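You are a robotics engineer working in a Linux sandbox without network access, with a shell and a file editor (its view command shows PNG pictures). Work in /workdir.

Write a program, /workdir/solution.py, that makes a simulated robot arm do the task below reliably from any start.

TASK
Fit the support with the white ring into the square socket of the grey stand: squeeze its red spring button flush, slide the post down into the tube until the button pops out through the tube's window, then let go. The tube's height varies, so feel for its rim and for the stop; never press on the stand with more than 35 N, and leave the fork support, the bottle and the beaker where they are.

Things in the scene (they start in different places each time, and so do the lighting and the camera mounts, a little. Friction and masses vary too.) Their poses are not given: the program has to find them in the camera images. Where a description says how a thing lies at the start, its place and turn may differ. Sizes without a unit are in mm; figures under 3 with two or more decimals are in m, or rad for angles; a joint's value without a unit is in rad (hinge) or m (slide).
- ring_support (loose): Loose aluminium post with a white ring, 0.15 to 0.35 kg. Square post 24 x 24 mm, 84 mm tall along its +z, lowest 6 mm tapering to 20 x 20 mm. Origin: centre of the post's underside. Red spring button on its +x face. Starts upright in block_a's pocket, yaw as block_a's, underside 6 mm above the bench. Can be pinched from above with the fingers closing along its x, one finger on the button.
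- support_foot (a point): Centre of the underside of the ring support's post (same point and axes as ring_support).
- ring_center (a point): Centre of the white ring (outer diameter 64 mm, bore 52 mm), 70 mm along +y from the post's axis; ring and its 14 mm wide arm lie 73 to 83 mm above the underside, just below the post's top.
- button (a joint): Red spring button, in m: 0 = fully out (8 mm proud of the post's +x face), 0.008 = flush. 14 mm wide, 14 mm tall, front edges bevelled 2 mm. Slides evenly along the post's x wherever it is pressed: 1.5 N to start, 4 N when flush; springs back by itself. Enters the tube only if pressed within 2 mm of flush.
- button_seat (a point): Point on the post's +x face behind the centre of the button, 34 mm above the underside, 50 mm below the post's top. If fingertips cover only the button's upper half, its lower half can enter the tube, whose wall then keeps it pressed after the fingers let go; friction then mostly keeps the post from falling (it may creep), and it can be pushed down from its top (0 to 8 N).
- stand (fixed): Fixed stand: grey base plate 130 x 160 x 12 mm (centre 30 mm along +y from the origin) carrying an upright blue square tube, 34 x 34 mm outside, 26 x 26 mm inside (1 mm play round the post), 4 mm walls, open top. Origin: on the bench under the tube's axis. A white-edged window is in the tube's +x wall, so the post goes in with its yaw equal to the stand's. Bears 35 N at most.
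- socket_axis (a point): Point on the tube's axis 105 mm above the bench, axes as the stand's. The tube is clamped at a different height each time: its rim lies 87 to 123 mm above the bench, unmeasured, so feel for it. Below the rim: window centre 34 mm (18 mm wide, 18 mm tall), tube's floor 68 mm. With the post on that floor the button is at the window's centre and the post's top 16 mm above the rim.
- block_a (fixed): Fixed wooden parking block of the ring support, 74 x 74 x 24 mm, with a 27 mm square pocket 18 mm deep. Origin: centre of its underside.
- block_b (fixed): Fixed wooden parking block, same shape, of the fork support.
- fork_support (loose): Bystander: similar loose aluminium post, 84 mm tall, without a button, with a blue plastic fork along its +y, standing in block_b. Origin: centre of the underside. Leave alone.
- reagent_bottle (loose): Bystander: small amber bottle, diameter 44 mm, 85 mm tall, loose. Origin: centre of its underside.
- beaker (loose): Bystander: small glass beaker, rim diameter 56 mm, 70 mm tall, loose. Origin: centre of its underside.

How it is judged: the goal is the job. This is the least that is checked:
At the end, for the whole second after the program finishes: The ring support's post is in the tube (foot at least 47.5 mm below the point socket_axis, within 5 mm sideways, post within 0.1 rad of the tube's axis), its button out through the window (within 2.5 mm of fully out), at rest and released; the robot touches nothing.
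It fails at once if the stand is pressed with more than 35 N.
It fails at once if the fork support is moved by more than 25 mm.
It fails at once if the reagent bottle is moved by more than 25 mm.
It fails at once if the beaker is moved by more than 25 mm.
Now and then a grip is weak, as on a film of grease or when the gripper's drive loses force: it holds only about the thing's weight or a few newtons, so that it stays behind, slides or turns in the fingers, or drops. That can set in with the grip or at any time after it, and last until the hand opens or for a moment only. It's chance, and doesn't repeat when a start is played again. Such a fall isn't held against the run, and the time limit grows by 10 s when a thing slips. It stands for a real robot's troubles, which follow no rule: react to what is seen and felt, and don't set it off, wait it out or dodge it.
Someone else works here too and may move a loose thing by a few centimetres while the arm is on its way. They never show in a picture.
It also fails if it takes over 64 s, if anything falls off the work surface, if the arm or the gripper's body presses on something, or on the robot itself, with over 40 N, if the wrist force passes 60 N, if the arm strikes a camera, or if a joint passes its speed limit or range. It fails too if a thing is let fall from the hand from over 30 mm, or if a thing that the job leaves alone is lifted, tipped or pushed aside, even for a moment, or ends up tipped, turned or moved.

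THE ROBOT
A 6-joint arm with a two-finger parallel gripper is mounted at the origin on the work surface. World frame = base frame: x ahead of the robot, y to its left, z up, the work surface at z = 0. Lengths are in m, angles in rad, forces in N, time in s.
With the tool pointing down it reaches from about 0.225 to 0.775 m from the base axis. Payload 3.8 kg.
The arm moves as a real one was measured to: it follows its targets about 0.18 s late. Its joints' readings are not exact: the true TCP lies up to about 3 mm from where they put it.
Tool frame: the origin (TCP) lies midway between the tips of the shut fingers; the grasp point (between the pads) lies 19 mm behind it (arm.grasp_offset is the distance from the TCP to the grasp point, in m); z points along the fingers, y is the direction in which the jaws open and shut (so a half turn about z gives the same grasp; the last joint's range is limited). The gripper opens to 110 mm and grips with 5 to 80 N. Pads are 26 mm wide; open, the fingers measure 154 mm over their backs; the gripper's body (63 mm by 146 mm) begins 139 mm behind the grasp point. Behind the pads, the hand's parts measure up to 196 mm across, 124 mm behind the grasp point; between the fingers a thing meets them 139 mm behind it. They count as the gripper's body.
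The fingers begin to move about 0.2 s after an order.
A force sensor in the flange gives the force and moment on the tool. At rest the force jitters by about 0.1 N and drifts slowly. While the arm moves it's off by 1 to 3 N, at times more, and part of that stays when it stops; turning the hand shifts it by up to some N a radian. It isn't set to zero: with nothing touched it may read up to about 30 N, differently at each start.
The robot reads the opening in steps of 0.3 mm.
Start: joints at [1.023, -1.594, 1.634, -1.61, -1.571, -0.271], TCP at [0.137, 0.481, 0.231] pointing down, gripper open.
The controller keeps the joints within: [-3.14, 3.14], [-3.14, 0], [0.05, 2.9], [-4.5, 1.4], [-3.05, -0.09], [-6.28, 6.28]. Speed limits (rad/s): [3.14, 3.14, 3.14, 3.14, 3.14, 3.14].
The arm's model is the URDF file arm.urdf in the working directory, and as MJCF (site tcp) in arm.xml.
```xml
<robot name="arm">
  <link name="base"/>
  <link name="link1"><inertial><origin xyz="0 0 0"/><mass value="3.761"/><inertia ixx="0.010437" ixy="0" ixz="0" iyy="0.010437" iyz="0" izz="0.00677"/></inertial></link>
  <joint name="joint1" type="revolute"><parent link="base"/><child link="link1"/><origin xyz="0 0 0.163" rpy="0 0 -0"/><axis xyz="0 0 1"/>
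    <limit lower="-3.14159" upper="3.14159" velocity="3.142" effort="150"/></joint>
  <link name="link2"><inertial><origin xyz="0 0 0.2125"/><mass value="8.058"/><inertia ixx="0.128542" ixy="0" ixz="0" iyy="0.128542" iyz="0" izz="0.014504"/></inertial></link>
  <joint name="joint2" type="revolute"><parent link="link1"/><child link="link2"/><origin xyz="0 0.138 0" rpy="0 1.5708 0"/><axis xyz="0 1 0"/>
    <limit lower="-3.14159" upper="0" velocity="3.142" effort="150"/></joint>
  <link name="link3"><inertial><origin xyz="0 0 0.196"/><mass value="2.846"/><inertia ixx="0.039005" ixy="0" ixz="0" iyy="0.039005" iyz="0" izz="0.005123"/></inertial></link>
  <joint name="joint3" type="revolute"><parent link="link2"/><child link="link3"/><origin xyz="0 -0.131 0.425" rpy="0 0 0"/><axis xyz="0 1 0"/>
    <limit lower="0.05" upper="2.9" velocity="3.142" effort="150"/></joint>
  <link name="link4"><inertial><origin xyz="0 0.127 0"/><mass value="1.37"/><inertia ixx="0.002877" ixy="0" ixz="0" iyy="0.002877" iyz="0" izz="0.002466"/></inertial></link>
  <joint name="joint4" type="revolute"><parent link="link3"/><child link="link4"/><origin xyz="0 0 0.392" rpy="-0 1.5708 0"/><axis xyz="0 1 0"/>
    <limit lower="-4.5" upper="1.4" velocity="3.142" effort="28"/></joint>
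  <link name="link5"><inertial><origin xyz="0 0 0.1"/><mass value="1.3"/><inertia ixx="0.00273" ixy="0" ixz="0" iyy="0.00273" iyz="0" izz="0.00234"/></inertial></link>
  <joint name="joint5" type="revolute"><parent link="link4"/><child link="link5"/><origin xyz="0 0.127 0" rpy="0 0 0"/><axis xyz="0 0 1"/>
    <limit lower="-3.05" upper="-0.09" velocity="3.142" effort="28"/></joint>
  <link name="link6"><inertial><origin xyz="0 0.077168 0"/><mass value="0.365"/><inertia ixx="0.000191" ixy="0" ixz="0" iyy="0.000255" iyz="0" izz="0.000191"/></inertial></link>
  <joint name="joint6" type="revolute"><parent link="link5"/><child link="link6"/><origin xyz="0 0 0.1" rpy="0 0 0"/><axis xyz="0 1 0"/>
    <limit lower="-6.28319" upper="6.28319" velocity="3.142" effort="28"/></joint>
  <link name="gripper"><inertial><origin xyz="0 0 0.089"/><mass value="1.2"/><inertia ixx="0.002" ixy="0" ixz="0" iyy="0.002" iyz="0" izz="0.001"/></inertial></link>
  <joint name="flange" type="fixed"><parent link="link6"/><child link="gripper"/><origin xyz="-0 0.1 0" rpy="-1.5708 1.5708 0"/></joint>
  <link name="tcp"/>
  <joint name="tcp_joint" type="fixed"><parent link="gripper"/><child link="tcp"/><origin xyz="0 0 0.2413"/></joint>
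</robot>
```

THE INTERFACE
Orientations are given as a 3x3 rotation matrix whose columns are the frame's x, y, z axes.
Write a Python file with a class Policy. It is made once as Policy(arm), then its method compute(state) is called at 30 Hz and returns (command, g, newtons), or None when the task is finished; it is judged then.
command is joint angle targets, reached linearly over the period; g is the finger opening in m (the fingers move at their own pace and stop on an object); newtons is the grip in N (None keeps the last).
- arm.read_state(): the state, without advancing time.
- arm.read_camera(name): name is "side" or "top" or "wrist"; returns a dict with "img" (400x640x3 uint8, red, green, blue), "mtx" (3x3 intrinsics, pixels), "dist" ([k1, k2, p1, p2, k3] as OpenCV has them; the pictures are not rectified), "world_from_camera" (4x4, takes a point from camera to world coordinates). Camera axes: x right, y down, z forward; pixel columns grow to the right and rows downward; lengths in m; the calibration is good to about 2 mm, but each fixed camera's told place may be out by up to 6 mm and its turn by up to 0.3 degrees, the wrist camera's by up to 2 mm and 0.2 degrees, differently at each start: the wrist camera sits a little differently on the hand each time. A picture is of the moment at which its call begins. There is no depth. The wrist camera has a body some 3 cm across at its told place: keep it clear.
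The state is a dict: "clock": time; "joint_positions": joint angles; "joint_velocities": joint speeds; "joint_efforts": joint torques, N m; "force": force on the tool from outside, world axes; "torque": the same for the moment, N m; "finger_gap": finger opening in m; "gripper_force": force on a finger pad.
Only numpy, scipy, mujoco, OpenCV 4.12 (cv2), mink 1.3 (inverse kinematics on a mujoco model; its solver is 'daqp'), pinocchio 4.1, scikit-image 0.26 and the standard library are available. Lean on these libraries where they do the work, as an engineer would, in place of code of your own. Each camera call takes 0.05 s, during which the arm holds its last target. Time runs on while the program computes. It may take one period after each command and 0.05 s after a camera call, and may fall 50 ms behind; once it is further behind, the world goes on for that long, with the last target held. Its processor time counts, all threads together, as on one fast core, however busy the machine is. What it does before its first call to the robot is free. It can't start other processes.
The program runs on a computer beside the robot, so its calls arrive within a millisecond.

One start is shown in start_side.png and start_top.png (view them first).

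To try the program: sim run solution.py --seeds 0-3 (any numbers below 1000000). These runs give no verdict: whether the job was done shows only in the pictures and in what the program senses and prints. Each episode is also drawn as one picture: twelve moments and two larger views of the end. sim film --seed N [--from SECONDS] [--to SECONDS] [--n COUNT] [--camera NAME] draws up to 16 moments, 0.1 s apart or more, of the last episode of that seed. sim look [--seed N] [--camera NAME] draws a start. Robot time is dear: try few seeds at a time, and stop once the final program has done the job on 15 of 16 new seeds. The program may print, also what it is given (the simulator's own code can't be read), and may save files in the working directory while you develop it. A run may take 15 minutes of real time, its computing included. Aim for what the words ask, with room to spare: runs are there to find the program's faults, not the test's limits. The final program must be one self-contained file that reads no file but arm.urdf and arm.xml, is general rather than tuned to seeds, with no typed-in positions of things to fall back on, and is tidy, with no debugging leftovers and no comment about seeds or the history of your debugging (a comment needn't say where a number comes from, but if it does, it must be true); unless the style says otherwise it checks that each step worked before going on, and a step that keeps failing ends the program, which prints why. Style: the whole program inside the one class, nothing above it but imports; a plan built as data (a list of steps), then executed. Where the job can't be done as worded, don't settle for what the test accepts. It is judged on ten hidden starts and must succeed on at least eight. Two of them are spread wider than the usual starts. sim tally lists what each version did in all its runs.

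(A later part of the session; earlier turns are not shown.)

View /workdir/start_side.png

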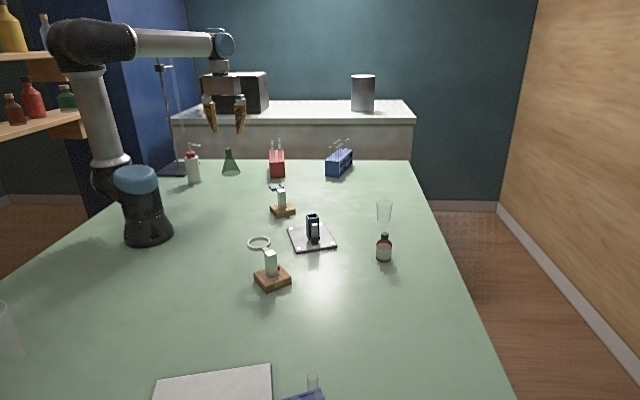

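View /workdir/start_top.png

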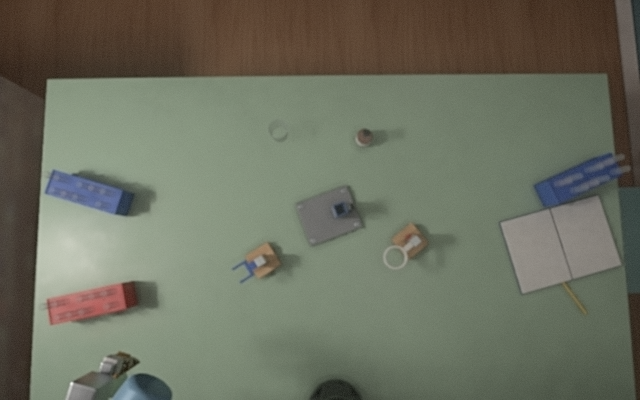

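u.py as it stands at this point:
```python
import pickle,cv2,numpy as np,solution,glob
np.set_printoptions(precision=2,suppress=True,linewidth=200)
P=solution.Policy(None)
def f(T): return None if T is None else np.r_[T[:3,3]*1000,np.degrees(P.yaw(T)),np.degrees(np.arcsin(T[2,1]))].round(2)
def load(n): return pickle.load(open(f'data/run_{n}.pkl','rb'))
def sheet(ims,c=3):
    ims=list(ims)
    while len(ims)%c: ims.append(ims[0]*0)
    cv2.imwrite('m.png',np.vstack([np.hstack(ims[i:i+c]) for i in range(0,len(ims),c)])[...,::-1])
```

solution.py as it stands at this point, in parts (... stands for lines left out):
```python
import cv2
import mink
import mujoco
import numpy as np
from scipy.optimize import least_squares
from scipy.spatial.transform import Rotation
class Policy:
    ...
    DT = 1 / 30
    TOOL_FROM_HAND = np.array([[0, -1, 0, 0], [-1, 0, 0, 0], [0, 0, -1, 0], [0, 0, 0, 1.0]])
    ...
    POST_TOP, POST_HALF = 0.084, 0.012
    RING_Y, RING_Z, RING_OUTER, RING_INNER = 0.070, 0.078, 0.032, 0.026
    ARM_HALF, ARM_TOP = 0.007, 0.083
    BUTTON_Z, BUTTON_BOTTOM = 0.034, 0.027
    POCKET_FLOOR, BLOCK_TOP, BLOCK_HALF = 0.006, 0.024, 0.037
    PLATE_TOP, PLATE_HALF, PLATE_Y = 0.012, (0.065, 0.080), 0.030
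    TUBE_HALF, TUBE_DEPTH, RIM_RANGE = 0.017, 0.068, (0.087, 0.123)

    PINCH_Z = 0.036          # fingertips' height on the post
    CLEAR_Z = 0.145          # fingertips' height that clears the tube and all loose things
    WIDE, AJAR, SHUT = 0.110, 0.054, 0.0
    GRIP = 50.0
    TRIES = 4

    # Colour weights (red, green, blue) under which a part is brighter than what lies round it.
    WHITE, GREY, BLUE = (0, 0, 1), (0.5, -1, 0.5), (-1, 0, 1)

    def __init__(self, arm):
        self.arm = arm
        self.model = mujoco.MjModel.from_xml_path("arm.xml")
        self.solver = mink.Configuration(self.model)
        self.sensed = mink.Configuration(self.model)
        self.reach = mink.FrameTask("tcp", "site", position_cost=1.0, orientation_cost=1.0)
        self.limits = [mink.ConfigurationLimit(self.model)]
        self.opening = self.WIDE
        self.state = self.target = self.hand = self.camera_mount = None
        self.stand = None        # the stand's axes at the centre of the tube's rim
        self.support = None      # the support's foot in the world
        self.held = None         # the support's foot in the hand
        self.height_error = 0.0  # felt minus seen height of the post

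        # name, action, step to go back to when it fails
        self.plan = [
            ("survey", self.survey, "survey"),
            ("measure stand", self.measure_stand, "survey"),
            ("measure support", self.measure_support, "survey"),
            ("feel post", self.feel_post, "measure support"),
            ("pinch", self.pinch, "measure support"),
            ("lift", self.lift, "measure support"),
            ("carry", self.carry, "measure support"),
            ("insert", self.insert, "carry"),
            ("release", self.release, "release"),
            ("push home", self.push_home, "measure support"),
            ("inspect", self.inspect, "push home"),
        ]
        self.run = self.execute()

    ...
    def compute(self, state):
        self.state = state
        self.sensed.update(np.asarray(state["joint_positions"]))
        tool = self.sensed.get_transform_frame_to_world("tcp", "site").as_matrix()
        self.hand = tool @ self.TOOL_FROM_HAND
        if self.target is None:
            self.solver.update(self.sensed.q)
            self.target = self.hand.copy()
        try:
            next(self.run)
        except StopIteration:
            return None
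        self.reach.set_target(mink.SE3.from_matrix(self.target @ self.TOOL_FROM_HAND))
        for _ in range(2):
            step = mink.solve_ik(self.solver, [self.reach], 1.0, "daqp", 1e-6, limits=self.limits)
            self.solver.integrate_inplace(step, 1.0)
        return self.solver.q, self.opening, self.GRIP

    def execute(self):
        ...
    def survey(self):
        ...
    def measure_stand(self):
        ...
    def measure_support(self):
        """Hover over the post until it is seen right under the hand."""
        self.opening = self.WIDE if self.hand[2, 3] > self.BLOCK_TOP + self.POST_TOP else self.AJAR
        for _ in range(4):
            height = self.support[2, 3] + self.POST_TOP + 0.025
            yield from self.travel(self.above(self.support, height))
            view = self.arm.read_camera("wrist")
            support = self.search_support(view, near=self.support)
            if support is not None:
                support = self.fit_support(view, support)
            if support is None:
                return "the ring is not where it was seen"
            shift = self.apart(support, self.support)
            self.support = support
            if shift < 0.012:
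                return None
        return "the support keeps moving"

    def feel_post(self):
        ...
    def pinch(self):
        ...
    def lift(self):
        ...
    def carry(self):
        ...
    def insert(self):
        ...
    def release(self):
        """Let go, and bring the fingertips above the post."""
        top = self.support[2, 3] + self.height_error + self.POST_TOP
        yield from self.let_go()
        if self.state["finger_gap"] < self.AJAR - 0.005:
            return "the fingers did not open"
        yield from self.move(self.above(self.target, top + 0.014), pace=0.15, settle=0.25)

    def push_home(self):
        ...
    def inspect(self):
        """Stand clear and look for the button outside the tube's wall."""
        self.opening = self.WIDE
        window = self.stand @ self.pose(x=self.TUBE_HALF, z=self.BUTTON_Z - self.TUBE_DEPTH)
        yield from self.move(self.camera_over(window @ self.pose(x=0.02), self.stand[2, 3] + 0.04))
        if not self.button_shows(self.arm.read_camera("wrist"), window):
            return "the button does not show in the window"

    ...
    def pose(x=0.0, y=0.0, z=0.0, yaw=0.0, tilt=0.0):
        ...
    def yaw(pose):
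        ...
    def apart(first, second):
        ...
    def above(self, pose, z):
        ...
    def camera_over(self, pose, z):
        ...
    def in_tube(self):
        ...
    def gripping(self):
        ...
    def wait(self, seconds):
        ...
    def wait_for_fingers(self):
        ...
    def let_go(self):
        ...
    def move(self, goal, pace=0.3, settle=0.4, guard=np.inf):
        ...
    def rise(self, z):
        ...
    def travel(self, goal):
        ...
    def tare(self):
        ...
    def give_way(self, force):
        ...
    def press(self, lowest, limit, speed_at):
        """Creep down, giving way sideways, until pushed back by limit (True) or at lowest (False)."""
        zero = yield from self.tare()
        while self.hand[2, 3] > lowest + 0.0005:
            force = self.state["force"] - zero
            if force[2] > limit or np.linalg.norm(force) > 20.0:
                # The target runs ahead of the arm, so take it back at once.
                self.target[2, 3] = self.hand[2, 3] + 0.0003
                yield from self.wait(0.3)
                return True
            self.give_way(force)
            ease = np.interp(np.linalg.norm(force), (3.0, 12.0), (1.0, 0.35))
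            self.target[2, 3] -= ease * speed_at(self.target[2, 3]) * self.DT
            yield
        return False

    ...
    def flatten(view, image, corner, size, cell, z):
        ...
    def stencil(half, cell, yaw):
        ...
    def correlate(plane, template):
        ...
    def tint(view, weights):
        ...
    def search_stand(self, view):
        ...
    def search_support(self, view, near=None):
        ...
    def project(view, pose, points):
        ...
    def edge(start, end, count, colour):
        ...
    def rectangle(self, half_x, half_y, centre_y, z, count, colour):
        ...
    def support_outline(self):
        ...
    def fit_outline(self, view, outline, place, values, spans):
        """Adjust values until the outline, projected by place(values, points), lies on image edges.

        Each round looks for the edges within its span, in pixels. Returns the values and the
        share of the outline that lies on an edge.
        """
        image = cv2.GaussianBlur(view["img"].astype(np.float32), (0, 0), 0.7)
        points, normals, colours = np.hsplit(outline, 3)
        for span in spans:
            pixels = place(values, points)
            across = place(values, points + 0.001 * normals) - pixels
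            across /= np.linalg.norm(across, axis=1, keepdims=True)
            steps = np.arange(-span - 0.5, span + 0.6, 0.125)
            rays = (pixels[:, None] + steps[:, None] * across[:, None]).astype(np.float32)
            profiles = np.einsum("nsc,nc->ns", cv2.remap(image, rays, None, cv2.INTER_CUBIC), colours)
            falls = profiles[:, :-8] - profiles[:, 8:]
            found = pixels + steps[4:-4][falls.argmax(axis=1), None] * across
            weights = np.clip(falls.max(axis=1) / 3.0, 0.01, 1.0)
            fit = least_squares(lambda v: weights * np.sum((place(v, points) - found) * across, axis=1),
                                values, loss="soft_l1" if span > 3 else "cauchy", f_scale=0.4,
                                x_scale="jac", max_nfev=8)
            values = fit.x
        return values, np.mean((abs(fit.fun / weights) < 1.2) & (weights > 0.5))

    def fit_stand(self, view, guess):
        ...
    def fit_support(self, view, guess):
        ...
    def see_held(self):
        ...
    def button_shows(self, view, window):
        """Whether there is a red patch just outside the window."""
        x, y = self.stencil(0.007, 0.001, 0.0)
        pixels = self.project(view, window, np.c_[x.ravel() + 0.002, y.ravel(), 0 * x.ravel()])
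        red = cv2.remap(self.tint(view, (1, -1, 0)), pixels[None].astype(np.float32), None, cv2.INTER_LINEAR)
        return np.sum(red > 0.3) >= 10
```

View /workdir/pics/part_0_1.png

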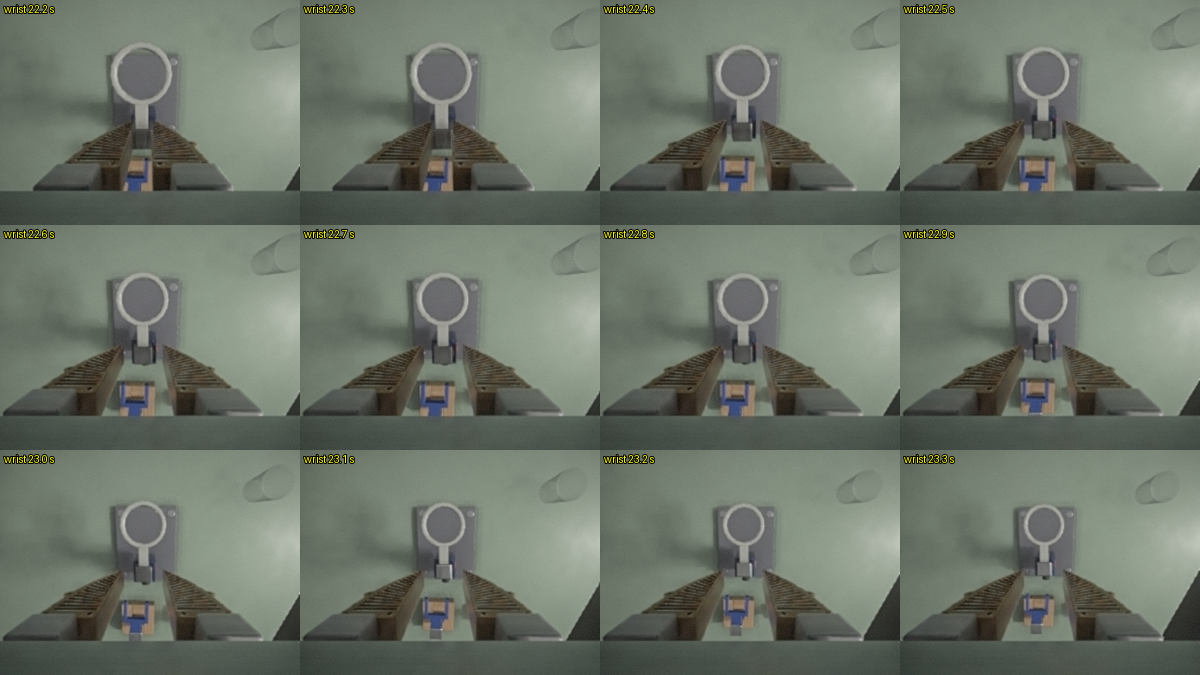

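```bash
cd /workdir; python - <<'E'
s=open('solution.py').read()
s=s.replace("PINCH_Z = 0.036 ","PINCH_Z = 0.039 ").replace("GRIP = 50.0","GRIP = 25.0")
s=s.replace("self.opening = self.WIDE\n        self.state","self.opening, self.grip = self.WIDE, self.GRIP\n        self.state").replace("self.opening, self.GRIP\n","self.opening, self.grip\n")
s=s.replace("self.hand[2, 3] + 0.0003","self.hand[2, 3] + max(force[2], 0.0) / 12000")
s=s.replace("steps = np.arange(-span - 0.5, span + 0.6, 0.125)","steps = np.arange(-span - 1, span + 1.1, 0.125)").replace("profiles[:, :-8] - profiles[:, 8:]","profiles[:, :-16] - profiles[:, 16:]").replace("steps[4:-4]","steps[8:-8]").replace("axis=1) / 3.0","axis=1) / 2.5")
open('solution.py','w').write(s)
E
cat > x1.py <<'E'
_rel=Base.release
def rel(s):
    s.grip=5
    yield from s.wait(.5)
    g=s.state['finger_gap']; z=s.state['force']
    for i in range(26):
        s.opening=g-.0008+i*.0001
        yield from s.wait(.13)
        h=s.see_held()
        print('%.2f g %.2f gap %.2f N %.2f'%(s.state['clock'],s.opening*1e3,s.state['finger_gap']*1e3,s.state['gripper_force']),(s.state['force']-z).round(1),None if h is None else (h[:3,3]*1e3).round(1))
    s.grip=25
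    yield from _rel(s)
Base.release=rel
E
python mkdev.py x1.py; sim run dev.py --seeds 1-2
```

```text
seed 1: ran (34.97 s)
  peaks (forces smoothed over 0.04 s; joint_speed as a share of its limit): {'wrist_N': 14.07, 'joint_speed': 0.57}
  printed:
     0.0 survey ([576.0, -10.0, 105.0, 18.0, 0.0], [550.1, 313.1, 6.0, -23.0, 0.0]) F [0. 0. 0.] 
     4.3 measure stand [583.3, -22.2, 123.0, 20.6, 0.0] F [5. 5. 3.] 
     6.7 measure support [552.1, 302.3, 6.5, -21.7, 0.0] F [4. 5. 2.] 
     9.9 feel post -0.1 F [1. 1. 4.] 
     12.0 pinch ([-0.1, -0.1, -38.4, 0.3, -0.0], 22.8) F [3. 3. 2.] 
     12.6 lift ([-1.8, 0.3, -38.7, 0.0, 0.0], 22.8) F [1. 1. 4.] 
     15.6 carry ([-1.7, -0.3, -38.1, 0.0, 0.0], 22.8) F [2. 5. 2.] 
     22.3 insert (np.float64(121.6), [585.1, -21.2, 121.6, 20.7, -0.0]) F [4. 2. 9.] 
    22.93 g 22.90 gap 23.70 N 8.40 [ 0.4 -0.1 -0.1] [ -1.6  -0.3 -37.8]
    23.12 g 23.00 gap 23.70 N 8.40 [ 0.5 -0.3  0.2] [ -1.6  -0.3 -37.8]
    23.30 g 23.10 gap 23.70 N 8.40 [ 0.2  0.1 -0.1] [ -1.6  -0.2 -37.8]
    23.48 g 23.20 gap 23.70 N 8.40 [ 0.1 -0.2  0.5] [ -1.7  -0.3 -38. ]
    23.67 g 23.30 gap 23.70 N 8.40 [ 0.2 -0.3 -0. ] [ -1.6  -0.3 -38. ]
    23.85 g 23.40 gap 23.70 N 8.40 [ 0.3 -0.4  0.2] [ -1.6  -0.3 -37.8]
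    24.03 g 23.50 gap 23.70 N 8.40 [ 0.6 -0.3  0.1] [ -1.6  -0.3 -38. ]
    24.22 g 23.60 gap 23.70 N 8.40 [0.2 0.2 0.1] [ -1.6  -0.3 -37.9]
    24.40 g 23.70 gap 23.70 N 8.34 [ 0.6 -0.1  0. ] [ -1.6  -0.3 -38. ]
    24.58 g 23.80 gap 23.70 N 7.09 [ 0.5 -0.  -0. ] [ -1.6  -0.2 -37.8]
    24.77 g 23.90 gap 23.70 N 5.76 [ 0.2 -0.2  0.4] [ -1.6  -0.3 -37.8]
    24.95 g 24.00 gap 24.02 N 4.59 [ 0.1 -0.   0.5] [ -1.6  -0.3 -37.9]
    25.13 g 24.10 gap 24.02 N 3.83 [0.1 0.3 0.3] [ -1.6  -0.3 -37.8]
    25.32 g 24.20 gap 24.02 N 3.53 [0.8 0.1 0.4] [ -1.6  -0.4 -37.9]
    25.50 g 24.30 gap 24.33 N 3.51 [ 0.4 -0.2  0.3] [ -1.7  -0.4 -37.8]
    25.68 g 24.40 gap 24.33 N 3.50 [ 0.3 -0.1  0.6] [ -1.7  -0.3 -38. ]
    25.87 g 24.50 gap 24.33 N 3.48 [0.1 0.3 0.3] [ -1.8  -0.3 -37.9]
    26.05 g 24.60 gap 24.33 N 3.35 [ 0.5 -0.1  0.8] [ -1.9  -0.3 -38.4]
    26.23 g 24.70 gap 24.65 N 2.99 [ 0.6 -0.5  1. ] [ -2.1   0.6 -47.1]
    26.42 g 24.80 gap 24.65 N 2.19 [ 0.3 -0.1  1.3] [ -1.8  -1.  -66.3]
    26.60 g 24.90 gap 24.65 N 2.26 [0.4 0.  1.5] [ -1.8  -1.  -66.2]
    26.78 g 25.00 gap 24.96 N 2.34 [0.3 0.2 1.4] [ -1.8  -1.  -66.3]
    26.97 g 25.10 gap 24.96 N 2.41 [-0.1 -0.2  1.5] [ -1.8  -1.  -66.4]
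    27.15 g 25.20 gap 24.96 N 2.49 [-0.1 -0.4  1.6] [ -1.7  -0.9 -66.2]
    27.33 g 25.30 gap 25.28 N 2.56 [-0.2 -0.5  1.8] [ -1.7  -0.9 -66.3]
    27.52 g 25.40 gap 25.28 N 2.54 [-0.3 -0.5  2. ] [ -1.7  -0.9 -66.3]
     28.9 release  F [5. 2. 7.] 
     32.6 push home [583.8, -23.0, 54.5, 20.1, 0.0] F [ 3.  1. 15.] 
     33.6 inspect  F [2. 2. 2.] 
    Done: the post is on the stop and the button shows in the window.
    data/run_225437600.pkl
seed 2: ran (48.6 s)
  peaks (forces smoothed over 0.04 s; joint_speed as a share of its limit): {'wrist_N': 13.92, 'joint_speed': 0.49}
  printed:
     0.0 survey ([612.0, -202.0, 105.0, -24.0, 0.0], [632.1, -11.8, 6.0, -28.0, 0.0]) F [0. 0. 0.] 
     4.7 measure stand [610.3, -211.5, 92.2, -23.2, 0.0] F [2. 2. 2.] 
     6.7 measure support [625.3, -18.1, 6.3, -26.5, 0.0] F [2. 3. 2.] 
     9.9 feel post 0.1 F [1. 1. 6.] 
     12.0 pinch ([-0.4, -0.1, -38.6, -0.1, -0.0], 22.8) F [1. 1. 4.] 
     12.6 lift ([0.1, 0.2, -39.0, 0.0, 0.0], 22.8) F [1. 1. 4.] 
     15.0 carry ([0.3, 0.2, -38.3, 0.0, 0.0], 22.8) F [1. 3. 2.] 
     21.8 insert (np.float64(90.2), [610.2, -211.6, 90.2, -23.2, 0.0]) F [ 3.  1. 10.] 
    22.40 g 22.90 gap 23.70 N 12.30 [-0.2 -0.3 -0.1] [  0.1   0.1 -38. ]
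    22.58 g 23.00 gap 23.70 N 12.30 [ 0.1 -0.   0.2] [  0.1   0.1 -38. ]
    22.77 g 23.10 gap 23.70 N 12.30 [ 0.1 -0.5  0.1] [  0.1   0.1 -38.1]
    22.95 g 23.20 gap 23.70 N 12.30 [0.3 0.1 0.2] [  0.1   0.1 -38.1]
    23.13 g 23.30 gap 23.70 N 12.30 [-0.2 -0.1  0. ] [  0.1   0.1 -37.9]
    23.32 g 23.40 gap 23.70 N 12.30 [ 0.1 -0.2  0.3] [  0.1   0.1 -38. ]
    23.50 g 23.50 gap 23.70 N 12.30 [-0.4 -0.1  0.4] [  0.1   0.1 -38.1]
    23.68 g 23.60 gap 23.70 N 11.76 [-0.1 -0.   1.1] [  0.1   0.1 -38. ]
    23.87 g 23.70 gap 23.70 N 9.50 [-1.2  0.2  2. ] [  0.1   0.1 -38.1]
    24.05 g 23.80 gap 23.70 N 8.41 [-1.2  0.2  2.1] [  0.1   0.1 -38.1]
    24.23 g 23.90 gap 23.70 N 6.34 [-1.9  0.6  2.7] [  0.1   0.1 -38. ]
    24.42 g 24.00 gap 24.02 N 5.41 [-2.1  0.6  2.8] [  0.1   0.1 -38.1]
    24.60 g 24.10 gap 24.02 N 4.64 [-2.3  0.7  3. ] [  0.1   0.1 -38.1]
    24.78 g 24.20 gap 24.02 N 3.98 [-2.2  0.8  3.2] [  0.1   0.1 -38. ]
    24.97 g 24.30 gap 24.33 N 3.82 [-2.6  1.1  3.3] [ -0.1   0.2 -38.3]
    25.15 g 24.40 gap 24.33 N 3.74 [-2.7  1.3  3.2] [ -0.2   0.1 -38.1]
    25.33 g 24.50 gap 24.33 N 3.75 [-2.3  0.9  4. ] [ -0.3   0.1 -38.4]
    25.52 g 24.60 gap 24.33 N 3.78 [-2.8  1.1  3.3] [ -0.4   0.1 -38.3]
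    25.70 g 24.70 gap 24.65 N 3.76 [-3.3  1.4  3.9] [ -0.4   0.2 -38.4]
    25.88 g 24.80 gap 24.65 N 3.76 [-2.8  1.3  3.7] [ -0.4   0.2 -38.4]
    26.07 g 24.90 gap 24.65 N 3.76 [-3.1  1.5  4.1] [ -0.5   0.1 -38.3]
    26.25 g 25.00 gap 24.96 N 3.72 [-3.5  1.3  4.3] [ -0.5   0.1 -38.3]
    26.43 g 25.10 gap 24.96 N 3.46 [-3.6  1.3  4.8] [ -0.6   0.2 -38.6]
    26.62 g 25.20 gap 24.96 N 3.26 [-3.6  1.2  4.7] [ -0.6   0.2 -38.6]
    26.80 g 25.30 gap 25.28 N 3.04 [-3.2  1.3  4.6] [ -0.7   0.3 -38.9]
    26.98 g 25.40 gap 25.28 N 2.79 [-2.9  1.1  4.7] [ -0.8   0.2 -38.7]
     28.4 release  F [4. 2. 6.] 
     32.2 push home [610.1, -211.0, 23.0, -22.2, 0.0] F [ 2.  1. 14.] 
     33.1 inspect  F [1. 2. 1.] the button does not show in the window
    33.1 s: 'inspect' failed (the button does not show in the window); back to 'push home'
     36.9 push home [610.0, -210.8, 23.0, -21.7, 0.0] F [ 1.  2. 14.] 
     37.9 inspect  F [1. 2. 1.] the button does not show in the window
    37.9 s: 'inspect' failed (the button does not show in the window); back to 'push home'
     41.6 push home [610.0, -210.8, 23.0, -21.7, 0.0] F [ 2.  3. 14.] 
     42.5 inspect  F [1. 2. 1.] the button does not show in the window
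    42.5 s: 'inspect' failed (the button does not show in the window); back to 'push home'
     46.3 push home [610.0, -210.8, 23.0, -21.7, 0.0] F [ 1.  3. 15.] 
     47.2 inspect  F [1. 2. 1.] the button does not show in the window
    Giving up, 'inspect' keeps failing: the button does not show in the window
    data/run_225444185.pkl
seed 1 drawn, picture: /workdir/pics/film_6_1.png
seed 2 drawn, picture: /workdir/pics/film_6_2.png
2 run
```

```bash
cd /workdir; python - <<'E'
from u import *
ims=[]
for n in (225437600,225444185):
    L,p=load(n)
    for nm in ('push home','inspect'):
        v=[x for x in p if x[0]==nm][0][2]
        x,y=(270,150) if nm[0]=='p' else (230,85)
        ims.append(cv2.resize(np.clip(v['img'][y:y+90,x:x+90]*1.5,0,255).astype('u1'),None,fx=5,fy=5,interpolation=cv2.INTER_CUBIC))
        print(P.tint(v,(1,-1,0))[y:y+90,x:x+90].max())
sheet(ims,4)
for n,r in L[::3]:
    if n in('insert') and r[0]>20.5 or n=='release' and r[0]>26.9 or n=='push home' and r[0]<32:print(n,r)
E
```

View /workdir/m.png

```text
0.23856944
0.35764307
0.43097052
0.2249178
insert [  20.6   610.02 -211.56   93.2   610.07 -211.52   94.37    0.75   -1.8    -7.01   22.75   24.96]
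insert [  20.7   610.02 -211.56   92.6   610.07 -211.53   93.78    0.85   -1.59   -7.05   22.75   24.96]
insert [  20.8   610.02 -211.56   92.    610.07 -211.52   93.18    0.68   -2.05   -6.69   22.75   24.96]
insert [  20.9   610.02 -211.56   91.4   610.06 -211.51   92.55    0.37   -2.44   -6.61   22.75   24.96]
insert [  21.    610.02 -211.56   90.8   610.09 -211.53   92.      0.76   -1.66   -6.71   22.75   24.97]
insert [  21.1   610.02 -211.56   90.2   610.08 -211.52   91.38    1.05   -1.3    -6.93   22.75   24.97]
insert [  21.2   610.02 -211.56   89.6   610.09 -211.52   90.81   -0.19   -1.57   -5.02   22.75   26.1 ]
insert [  21.3   610.02 -211.56   89.04  610.13 -211.58   90.43   -0.73   -0.76   -2.53   22.75   27.78]
insert [  21.4   610.02 -211.56   88.54  610.31 -211.63   89.99    0.41   -1.46   -1.45   22.75   28.83]
insert [  21.5   610.02 -211.56   90.46  610.38 -211.66   89.69   -0.4    -0.74    1.74   22.75   30.77]
insert [  21.6   610.02 -211.56   90.46  610.3  -211.63   89.88    0.4    -1.74   -3.53   22.75   30.23]
insert [  21.7   610.02 -211.56   90.46  610.22 -211.6    90.13    2.03   -2.51   -6.78   22.75   29.17]
release [  26.95  610.02 -211.56   90.46  610.18 -211.6    90.81   -1.07   -1.46   -1.93   25.28    2.81]
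release [  27.1   610.02 -211.56   90.46  610.23 -211.6    90.87   -0.65   -1.23   -1.7    25.28    2.56]
release [  27.2   610.02 -211.56   90.46  610.22 -211.62   90.87   -1.21   -1.63   -2.02   25.28    2.51]
release [  27.3   610.02 -211.56   90.46  610.19 -211.63   90.82   -0.25   -2.02   -5.6    39.5     0.  ]
release [  27.4   610.02 -211.56   90.52  610.   -211.57   90.48   -0.64   -1.99   -5.49   52.14    0.  ]
release [  27.5   610.02 -211.56   93.53  610.03 -211.55   90.48   -0.42   -1.9    -5.9    53.72    0.  ]
release [  27.6   610.02 -211.56  103.09  609.95 -211.49   91.24   -0.61   -2.29   -6.38   54.04    0.  ]
release [  27.7   610.02 -211.56  117.81  609.87 -211.46   95.37   -0.45   -2.06   -6.9    54.04    0.  ]
release [  27.8   610.02 -211.56  133.3   609.94 -211.51  104.57    0.27   -2.57   -7.15   54.04    0.  ]
release [  27.9   610.02 -211.56  144.76  610.09 -211.63  117.66   -0.17   -1.6    -6.12   54.04    0.  ]
release [  28.    610.02 -211.56  149.62  610.24 -211.69  131.22    0.31   -1.54   -6.2    54.04    0.  ]
release [  28.1   610.02 -211.56  150.01  610.31 -211.73  141.55   -0.57   -1.93   -4.84   54.04    0.  ]
release [  28.2   610.02 -211.56  150.01  610.21 -211.66  146.87   -0.48   -2.09   -5.44   54.04    0.  ]
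release [  28.3   610.02 -211.56  150.01  610.1  -211.62  148.96   -0.5    -1.91   -6.     54.04    0.  ]
push home [  28.45  610.03 -211.56  148.91  610.04 -211.6   149.81   -0.47   -1.53   -6.18   54.04    0.  ]
push home [  28.55  610.12 -211.55  139.07  610.06 -211.59  149.7    -0.35   -1.88   -5.5    54.04    0.  ]
push home [  28.65  610.25 -211.54  124.43  610.24 -211.64  146.47    0.28   -2.16   -4.66   49.3     0.  ]
push home [  28.75  610.32 -211.53  116.74  610.38 -211.65  137.39   -0.07   -1.31   -5.13   15.48    0.  ]
push home [  28.85  610.33 -211.53  116.36  610.25 -211.56  126.53   -0.15   -1.47   -5.89    1.9     0.  ]
push home [  28.95  610.33 -211.53  116.36  610.19 -211.5   120.1    -0.47   -1.98   -5.92    0.32    0.  ]
push home [  29.05  610.33 -211.53  116.36  610.25 -211.5   117.66   -0.11   -2.17   -5.5     0.32    0.  ]
push home [  29.15  610.33 -211.53  116.36  610.31 -211.51  116.82   -0.2    -1.91   -5.22    0.32    0.  ]
push home [  29.25  610.33 -211.53  116.36  610.3  -211.52  116.5    -0.45   -2.08   -5.62    0.32    0.  ]
push home [  29.35  610.33 -211.53  116.36  610.33 -211.52  116.4    -0.56   -1.9    -5.23    0.32    0.  ]
push home [  29.45  610.33 -211.53  115.76  610.32 -211.54  116.38   -0.23   -1.85   -5.3     0.32    0.  ]
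push home [  29.55  610.33 -211.53  115.16  610.34 -211.54  116.18   -0.22   -1.92   -5.28    0.32    0.  ]
push home [  29.65  610.33 -211.53  114.56  610.34 -211.54  115.76   -0.21   -2.33   -4.85    0.32    0.  ]
push home [  29.75  610.33 -211.53  113.96  610.33 -211.55  115.2    -0.53   -1.92   -5.43    0.32    0.  ]
push home [  29.85  610.33 -211.53  113.36  610.31 -211.51  114.56   -0.5    -1.65   -5.45    0.32    0.  ]
push home [  29.95  610.33 -211.53  112.76  610.33 -211.54  114.03   -0.76   -1.99   -5.17    0.32    0.  ]
push home [  30.05  610.33 -211.53  112.16  610.31 -211.52  113.38   -0.2    -2.09   -4.92    0.32    0.  ]
push home [  30.15  610.33 -211.53  111.56  610.33 -211.52  112.81   -0.33   -1.71   -5.43    0.32    0.  ]
push home [  30.25  610.33 -211.53  110.96  610.31 -211.51  112.21   -0.58   -1.51   -5.33    0.32    0.  ]
push home [  30.35  610.33 -211.53  110.36  610.33 -211.52  111.6    -0.45   -1.84   -5.05    0.32    0.  ]
push home [  30.45  610.33 -211.53  109.76  610.34 -211.54  111.04   -0.29   -2.04   -5.26    0.32    0.  ]
push home [  30.55  610.33 -211.53  109.16  610.3  -211.53  110.41   -0.31   -1.65   -5.56    0.32    0.  ]
push home [  30.65  610.33 -211.53  108.56  610.34 -211.53  109.84   -0.85   -1.9    -5.4     0.32    0.  ]
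push home [  30.75  610.33 -211.53  107.96  610.34 -211.54  109.23   -0.42   -1.87   -5.41    0.32    0.  ]
push home [  30.85  610.33 -211.53  107.36  610.33 -211.55  108.63   -0.48   -1.7    -5.65    0.32    0.  ]
push home [  30.95  610.33 -211.53  106.76  610.33 -211.52  108.01   -0.35   -2.03   -5.58    0.32    0.  ]
push home [  31.05  610.33 -211.53  106.16  610.32 -211.53  107.41   -0.28   -2.05   -5.76    0.32    0.  ]
push home [  31.15  610.33 -211.53  105.56  610.42 -211.53  106.94   -0.57   -1.37   -2.61    0.32    1.39]
push home [  31.25  610.33 -211.53  105.04  610.54 -211.66  106.65   -0.7    -1.76    0.46    0.32    2.99]
push home [  31.35  610.33 -211.53  104.65  610.72 -211.77  106.41   -1.16   -1.72    3.36    0.32    4.55]
push home [  31.45  610.33 -211.53  104.4   610.86 -211.84  106.2    -1.3    -1.1     6.05    0.32    5.87]
push home [  31.55  610.33 -211.53  107.21  610.97 -211.91  106.08   -1.61   -1.02    7.75    0.32    6.86]
push home [  31.65  610.33 -211.53  107.21  610.82 -211.83  106.6    -0.51   -1.52    1.52    0.32    3.41]
push home [  31.75  610.33 -211.53  107.21  610.51 -211.62  107.     -0.25   -2.21   -3.31    0.32    1.15]
push home [  31.85  610.33 -211.53  107.97  610.37 -211.57  107.14   -0.25   -1.37   -4.86    0.32    0.48]
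push home [  31.95  610.33 -211.53  114.04  610.3  -211.53  107.33   -0.55   -1.77   -6.21    0.32    0.01]
```

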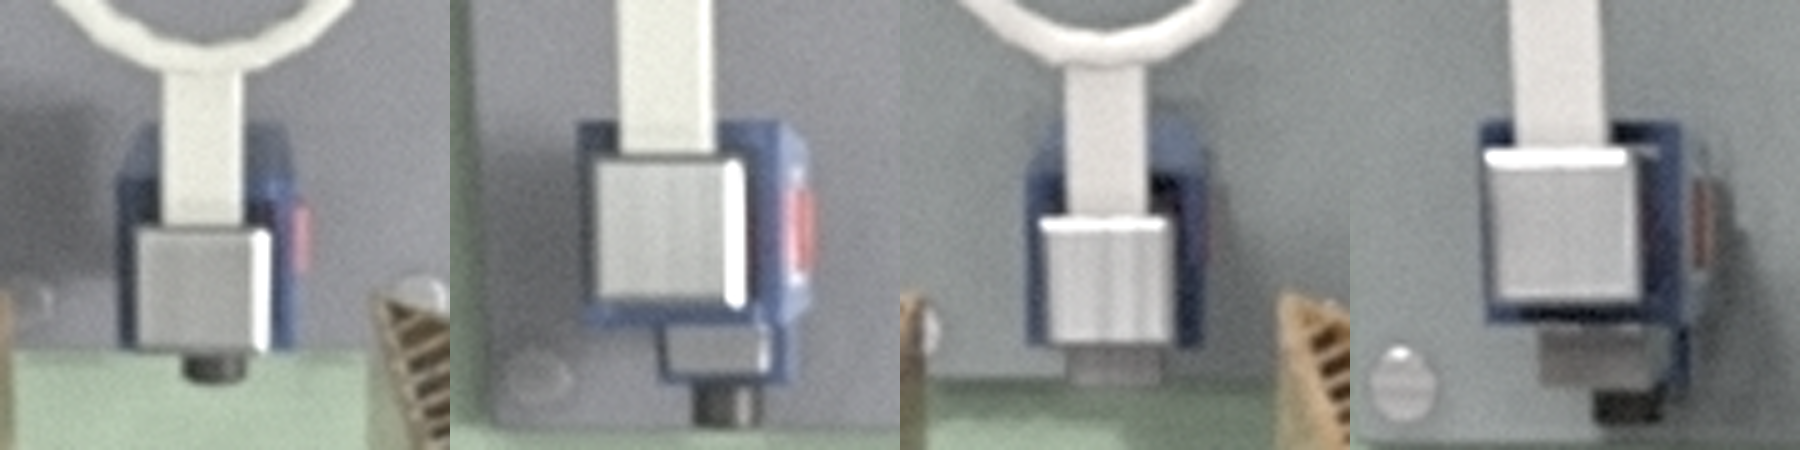

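```bash
cd /workdir; python - <<'E'
s=open('solution.py').read()
s=s.replace('''        """Let go, and bring the fingertips above the post."""
        top = self.support[2, 3] + self.height_error + self.POST_TOP
''','''        """Loosen the fingers slowly, so that a post too heavy to stick slides down between the pads."""
        top = self.support[2, 3] + self.height_error + self.POST_TOP
        for self.opening in np.linspace(0.0232, 0.027, round(2.2 / self.DT)):
            yield
''')
s=s.replace("self.opening, self.grip = self.WIDE, self.GRIP\n","self.opening = self.WIDE\n").replace("self.opening, self.grip\n","self.opening, self.GRIP\n")
s=s.replace("window @ self.pose(x=0.02)","window @ self.pose(x=0.035, y=0.03)")
a=s.index('        """Whether there is a red patch')
s=s[:a]+'''        """Whether there is a patch just outside the window that is redder than its surroundings."""
        x, y = (grid.ravel() for grid in self.stencil(0.020, 0.001, 0.0))
        pixels = self.project(view, window, np.c_[x + 0.002, y, 0 * x])[None].astype(np.float32)
        red = cv2.remap(self.tint(view, (1, -1, 0)), pixels, None, cv2.INTER_LINEAR)[0]
        patch = (abs(x) < 0.006) & (abs(y) < 0.008)
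        return np.sum(red[patch] > np.median(red[x > 0.008]) + 0.1) >= 15
'''
s=s.replace("self.stand[2, 3] + 0.04))","self.stand[2, 3] + 0.045))")
s=s.replace("""        self.opening = self.WIDE
        window =""","""        self.opening = self.WIDE
        yield from self.rise(self.CLEAR_Z)
        window =""")
s=s.replace("""        yield from self.move(self.camera_over(window @ self.pose(x=0.035, y=0.03), self.stand[2, 3] + 0.045))
""","""        yield from self.move(self.camera_over(window @ self.pose(x=0.035, y=0.02), self.target[2, 3]))
""")
open('solution.py','w').write(s)
E
python mkdev.py; sim run dev.py --seeds 3-10
```

```text
seed 3: ran (30.83 s, 0.05 s of it while the program computed)
  peaks (forces smoothed over 0.04 s; joint_speed as a share of its limit): {'wrist_N': 13.71, 'joint_speed': 0.53}
  printed:
     0.0 survey ([560.0, -98.0, 105.0, 0.0, 0.0], [579.4, 154.9, 6.0, -15.0, 0.0]) F [0. 0. 0.] 
     3.7 measure stand [560.9, -96.0, 114.3, 1.9, 0.0] F [2. 3. 2.] 
     5.8 measure support [579.2, 156.6, 7.2, -14.0, 0.0] F [1. 3. 2.] 
     9.2 feel post -0.8 F [1. 1. 5.] 
     11.2 pinch ([-0.2, -0.0, -37.7, -0.1, -0.0], 22.8) F [2. 1. 3.] 
     11.8 lift ([-0.1, 0.2, -38.0, 0.0, 0.0], 22.8) F [1. 1. 4.] 
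     14.5 carry ([-0.2, 0.2, -37.4, 0.0, 0.0], 22.8) F [2. 2. 2.] 
     21.2 insert (np.float64(112.1), [561.6, -96.0, 112.1, 1.9, 0.0]) F [4. 2. 9.] 
     24.7 release  F [5. 1. 7.] 
     28.6 push home [562.2, -95.5, 45.8, 2.0, 0.0] F [ 2.  1. 15.] 
     29.5 inspect  F [2. 2. 1.] 
    Done: the post is on the stop and the button shows in the window.
    data/run_225494247.pkl
seed 4: ran (32.75 s, 0.05 s of it while the program computed)
  peaks (forces smoothed over 0.04 s; joint_speed as a share of its limit): {'wrist_N': 14.14, 'joint_speed': 0.51}
  printed:
     0.0 survey ([612.0, -294.0, 105.0, -24.0, 0.0], [692.9, -13.5, 6.0, -12.0, 0.0]) F [0. 0. 0.] 
     5.0 measure stand [622.1, -300.2, 96.3, -24.2, 0.0] F [2. 3. 3.] 
     7.2 measure support [698.5, -13.8, 4.9, -11.3, 0.0] F [2. 3. 2.] 
     10.2 feel post 1.5 F [1. 1. 4.] 
     12.3 pinch ([-0.2, 0.1, -40.3, 0.1, -0.0], 22.8) F [2. 1. 3.] 
     12.9 lift ([-0.4, 0.2, -40.3, 0.0, 0.0], 22.8) F [1. 1. 4.] 
     15.6 carry ([-0.2, 0.2, -40.1, 0.0, 0.0], 22.8) F [2. 2. 2.] 
     22.7 insert (np.float64(94.5), [622.5, -300.7, 94.5, -24.2, -0.0]) F [3. 2. 9.] 
     26.2 release  F [5. 3. 7.] 
     30.0 push home [622.4, -300.4, 25.9, -24.2, 0.0] F [ 1.  1. 15.] 
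     31.4 inspect  F [1. 2. 2.] 
    Done: the post is on the stop and the button shows in the window.
    data/run_225495118.pkl
seed 5: ran (31.33 s, 0.05 s of it while the program computed)
  peaks (forces smoothed over 0.04 s; joint_speed as a share of its limit): {'wrist_N': 14.44, 'joint_speed': 0.38}
  printed:
     0.0 survey ([420.0, 294.0, 105.0, -12.0, 0.0], [505.0, -133.1, 6.0, -30.0, 0.0]) F [0. 0. 0.] 
     2.5 measure stand [420.5, 297.8, 92.5, -13.6, 0.0] F [3. 2. 2.] 
     4.8 measure support [507.7, -136.5, 7.1, -28.4, 0.0] F [3. 2. 2.] 
     8.2 feel post -0.5 F [1. 1. 6.] 
     10.2 pinch ([-0.1, 0.1, -38.7, 0.1, 0.0], 22.8) F [2. 1. 2.] 
     10.8 lift ([0.2, 0.3, -39.0, 0.0, 0.0], 22.8) F [1. 1. 4.] 
     14.1 carry ([0.4, 0.1, -38.6, 0.0, 0.0], 22.8) F [3. 2. 2.] 
     21.3 insert (np.float64(87.1), [420.2, 297.8, 87.1, -13.6, 0.0]) F [ 2.  2. 10.] 
     24.8 release  F [ 6.  2. 10.] 
     28.6 push home [420.2, 297.9, 20.8, -14.6, 0.0] F [ 2.  1. 15.] 
     30.0 inspect  F [1. 2. 1.] 
    Done: the post is on the stop and the button shows in the window.
    data/run_225494495.pkl
seed 6: ran (39.7 s, 0.05 s of it while the program computed)
  peaks (forces smoothed over 0.04 s; joint_speed as a share of its limit): {'wrist_N': 13.32, 'joint_speed': 0.37}
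  printed:
     0.0 survey ([584.0, 274.0, 105.0, -6.0, 0.0], [504.9, -280.0, 6.0, 2.0, 0.0]) F [0. 0. 0.] 
     3.0 measure stand [588.4, 276.9, 111.9, -8.8, 0.0] F [3. 3. 2.] 
     5.6 measure support [507.1, -280.2, 7.1, 1.2, 0.0] F [2. 2. 2.] 
     8.9 feel post -0.6 F [1. 1. 6.] 
     11.4 pinch (None, 52.1) F [2. 1. 3.] the button is not squeezed flush
    11.4 s: 'pinch' failed (the button is not squeezed flush); back to 'measure support'
     12.3 measure support [509.1, -279.5, 7.1, 1.2, 0.0] F [1. 1. 2.] 
     15.7 feel post -0.9 F [1. 1. 5.] 
     17.8 pinch ([-2.4, -0.3, -37.3, -0.1, 0.0], 22.8) F [2. 1. 6.] 
     18.4 lift ([0.3, -0.2, -37.4, 0.0, 0.0], 22.8) F [1. 0. 4.] 
     22.1 carry ([0.5, -0.5, -36.9, 0.0, 0.0], 22.8) F [2. 2. 2.] 
     29.3 insert (np.float64(106.2), [588.2, 277.5, 106.2, -8.8, 0.0]) F [3. 2. 8.] 
     32.9 release  F [12.  2.  8.] 
     37.0 push home [588.6, 276.6, 40.4, -8.7, 0.0] F [ 2.  1. 14.] 
     38.4 inspect  F [1. 2. 1.] 
    Done: the post is on the stop and the button shows in the window.
    data/run_225499251.pkl
seed 7: ran (30.62 s)
  peaks (forces smoothed over 0.04 s; joint_speed as a share of its limit): {'wrist_N': 13.83, 'joint_speed': 0.33}
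  printed:
     0.0 survey ([636.0, 222.0, 105.0, -18.0, 0.0], [489.3, -15.7, 6.0, -13.0, 0.0]) F [0. 0. 0.] 
     3.1 measure stand [639.1, 224.8, 108.8, -16.4, 0.0] F [3. 3. 2.] 
     4.9 measure support [492.0, -17.7, 7.8, -11.3, 0.0] F [2. 3. 2.] 
     8.3 feel post -1.2 F [1. 1. 6.] 
     10.4 pinch ([-0.2, 0.1, -37.9, 0.1, 0.0], 22.8) F [3. 1. 2.] 
     11.0 lift ([-0.8, 0.4, -38.4, 0.0, 0.0], 22.8) F [1. 1. 4.] 
     13.7 carry ([-0.7, 0.2, -38.0, 0.0, 0.0], 22.8) F [2. 3. 2.] 
     20.7 insert (np.float64(104.9), [639.9, 224.4, 104.9, -16.4, 0.0]) F [3. 2. 9.] 
     24.2 release  F [4. 1. 7.] 
     28.0 push home [639.2, 224.5, 39.0, -16.1, 0.0] F [ 2.  1. 15.] 
     29.3 inspect  F [2. 3. 1.] 
    Done: the post is on the stop and the button shows in the window.
    data/run_225513649.pkl
seed 8: ran (46.12 s, 0.05 s of it while the program computed)
  peaks (forces smoothed over 0.04 s; joint_speed as a share of its limit): {'wrist_N': 18.94, 'joint_speed': 0.69}
  printed:
     0.0 survey ([412.0, -94.0, 105.0, 12.0, 0.0], [509.6, 279.0, 6.0, 12.0, 0.0]) F [0. 0. 0.] 
     3.5 measure stand [413.0, -95.3, 106.1, 12.2, 0.0] F [5. 3. 2.] 
     6.0 measure support [509.4, 277.7, 7.1, 12.9, 0.0] F [2. 2. 2.] 
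     9.3 feel post -0.6 F [1. 1. 6.] 
     11.4 pinch ([-0.4, -0.1, -38.0, -0.1, -0.0], 22.8) F [2. 2. 2.] 
     12.0 lift ([-0.8, 0.1, -38.3, 0.0, 0.0], 22.8) F [1. 1. 5.] 
     15.1 carry ([-0.9, 0.2, -41.8, 0.0, 0.0], 22.8) F [2. 3. 2.] 
     20.0 insert (np.float64(105.5), [413.8, -95.1, 120.2, 12.2, 0.0]) F [ 2.  1. 12.] 
     23.5 release  F [1. 1. 3.] 
     27.1 push home [407.7, -96.2, 75.4, 12.3, 0.0] F [ 2.  1. 14.] the post stuck 37 mm above the stop
    27.1 s: 'push home' failed (the post stuck 37 mm above the stop); back to 'measure support'
     27.9 measure support [407.8, -96.3, 76.6, 12.3, 0.0] F [1. 1. 1.] 
     31.3 feel post -1.4 F [1. 1. 5.] 
     33.4 pinch ([-2.6, 0.0, -38.3, -0.3, 0.0], 24.0) F [18.  4.  3.] 
     33.4 lift ([-2.6, 0.0, -38.3, -0.3, 0.0], 24.0) F [0. 0. 0.] 
     33.4 carry ([-2.6, 0.0, -38.3, -0.3, 0.0], 24.0) F [0. 0. 0.] 
     35.9 insert (np.float64(104.4), [411.3, -95.4, 104.4, 12.3, -0.0]) F [4. 1. 8.] 
     39.5 release  F [19.  5.  5.] 
     43.4 push home [412.9, -94.6, 36.4, 11.3, 0.0] F [ 1.  1. 14.] 
     44.8 inspect  F [2. 3. 2.] 
    Done: the post is on the stop and the button shows in the window.
    data/run_225523424.pkl
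seed 9: ran (31.12 s)
  peaks (forces smoothed over 0.04 s; joint_speed as a share of its limit): {'wrist_N': 13.78, 'joint_speed': 0.48}
  printed:
     0.0 survey ([540.0, 290.0, 105.0, 12.0, 0.0], [501.4, -68.7, 6.0, 29.0, 0.0]) F [0. 0. 0.] 
     2.8 measure stand [533.7, 288.8, 104.8, 11.7, 0.0] F [3. 3. 2.] 
     4.9 measure support [499.2, -74.1, 7.3, 30.4, 0.0] F [2. 3. 2.] 
     8.2 feel post -0.7 F [1. 1. 6.] 
     10.3 pinch ([-0.2, 0.1, -37.8, -0.0, 0.0], 22.8) F [3. 1. 2.] 
     10.9 lift ([0.6, 0.3, -38.1, 0.0, 0.0], 22.8) F [1. 1. 4.] 
     13.9 carry ([0.7, 0.3, -37.6, 0.0, 0.0], 22.8) F [1. 3. 2.] 
     21.1 insert (np.float64(99.8), [533.4, 288.4, 99.8, 11.7, 0.0]) F [3. 2. 9.] 
     24.6 release  F [5. 2. 8.] 
     28.4 push home [534.1, 288.7, 33.5, 11.2, 0.0] F [ 1.  1. 15.] 
     29.8 inspect  F [2. 2. 1.] 
    Done: the post is on the stop and the button shows in the window.
    data/run_225514673.pkl
seed 10: ran (30.95 s)
  peaks (forces smoothed over 0.04 s; joint_speed as a share of its limit): {'wrist_N': 13.81, 'joint_speed': 0.4}
  printed:
     0.0 survey ([500.0, 282.0, 105.0, -18.0, 0.0], [491.5, -109.5, 6.0, -7.0, 0.0]) F [0. 0. 0.] 
     2.7 measure stand [496.4, 282.2, 114.7, -20.2, 0.0] F [2. 2. 2.] 
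     4.8 measure support [491.5, -112.5, 5.8, -5.9, 0.0] F [1. 3. 2.] 
     7.9 feel post 0.8 F [1. 1. 6.] 
     10.0 pinch ([-0.2, 0.1, -39.4, -0.1, 0.0], 22.8) F [3. 1. 2.] 
     10.6 lift ([-1.8, 0.2, -39.7, 0.0, 0.0], 22.8) F [1. 1. 3.] 
     13.8 carry ([-1.6, 0.1, -39.1, 0.0, 0.0], 22.8) F [3. 3. 2.] 
     20.9 insert (np.float64(111.0), [498.0, 281.7, 111.0, -20.2, 0.0]) F [2. 2. 9.] 
     24.5 release  F [4. 2. 7.] 
     28.3 push home [496.1, 282.6, 43.2, -21.2, 0.0] F [ 1.  1. 15.] 
     29.6 inspect  F [1. 2. 1.] 
    Done: the post is on the stop and the button shows in the window.
    data/run_225518313.pkl
seed 3 drawn, picture: /workdir/pics/film_14_3.png
seed 4 drawn, picture: /workdir/pics/film_14_4.png
seed 5 drawn, picture: /workdir/pics/film_14_5.png
seed 6 drawn, picture: /workdir/pics/film_14_6.png
seed 7 drawn, picture: /workdir/pics/film_14_7.png
seed 8 drawn, picture: /workdir/pics/film_14_8.png
seed 9 drawn, picture: /workdir/pics/film_14_9.png
seed 10 drawn, picture: /workdir/pics/film_14_10.png
8 run
```

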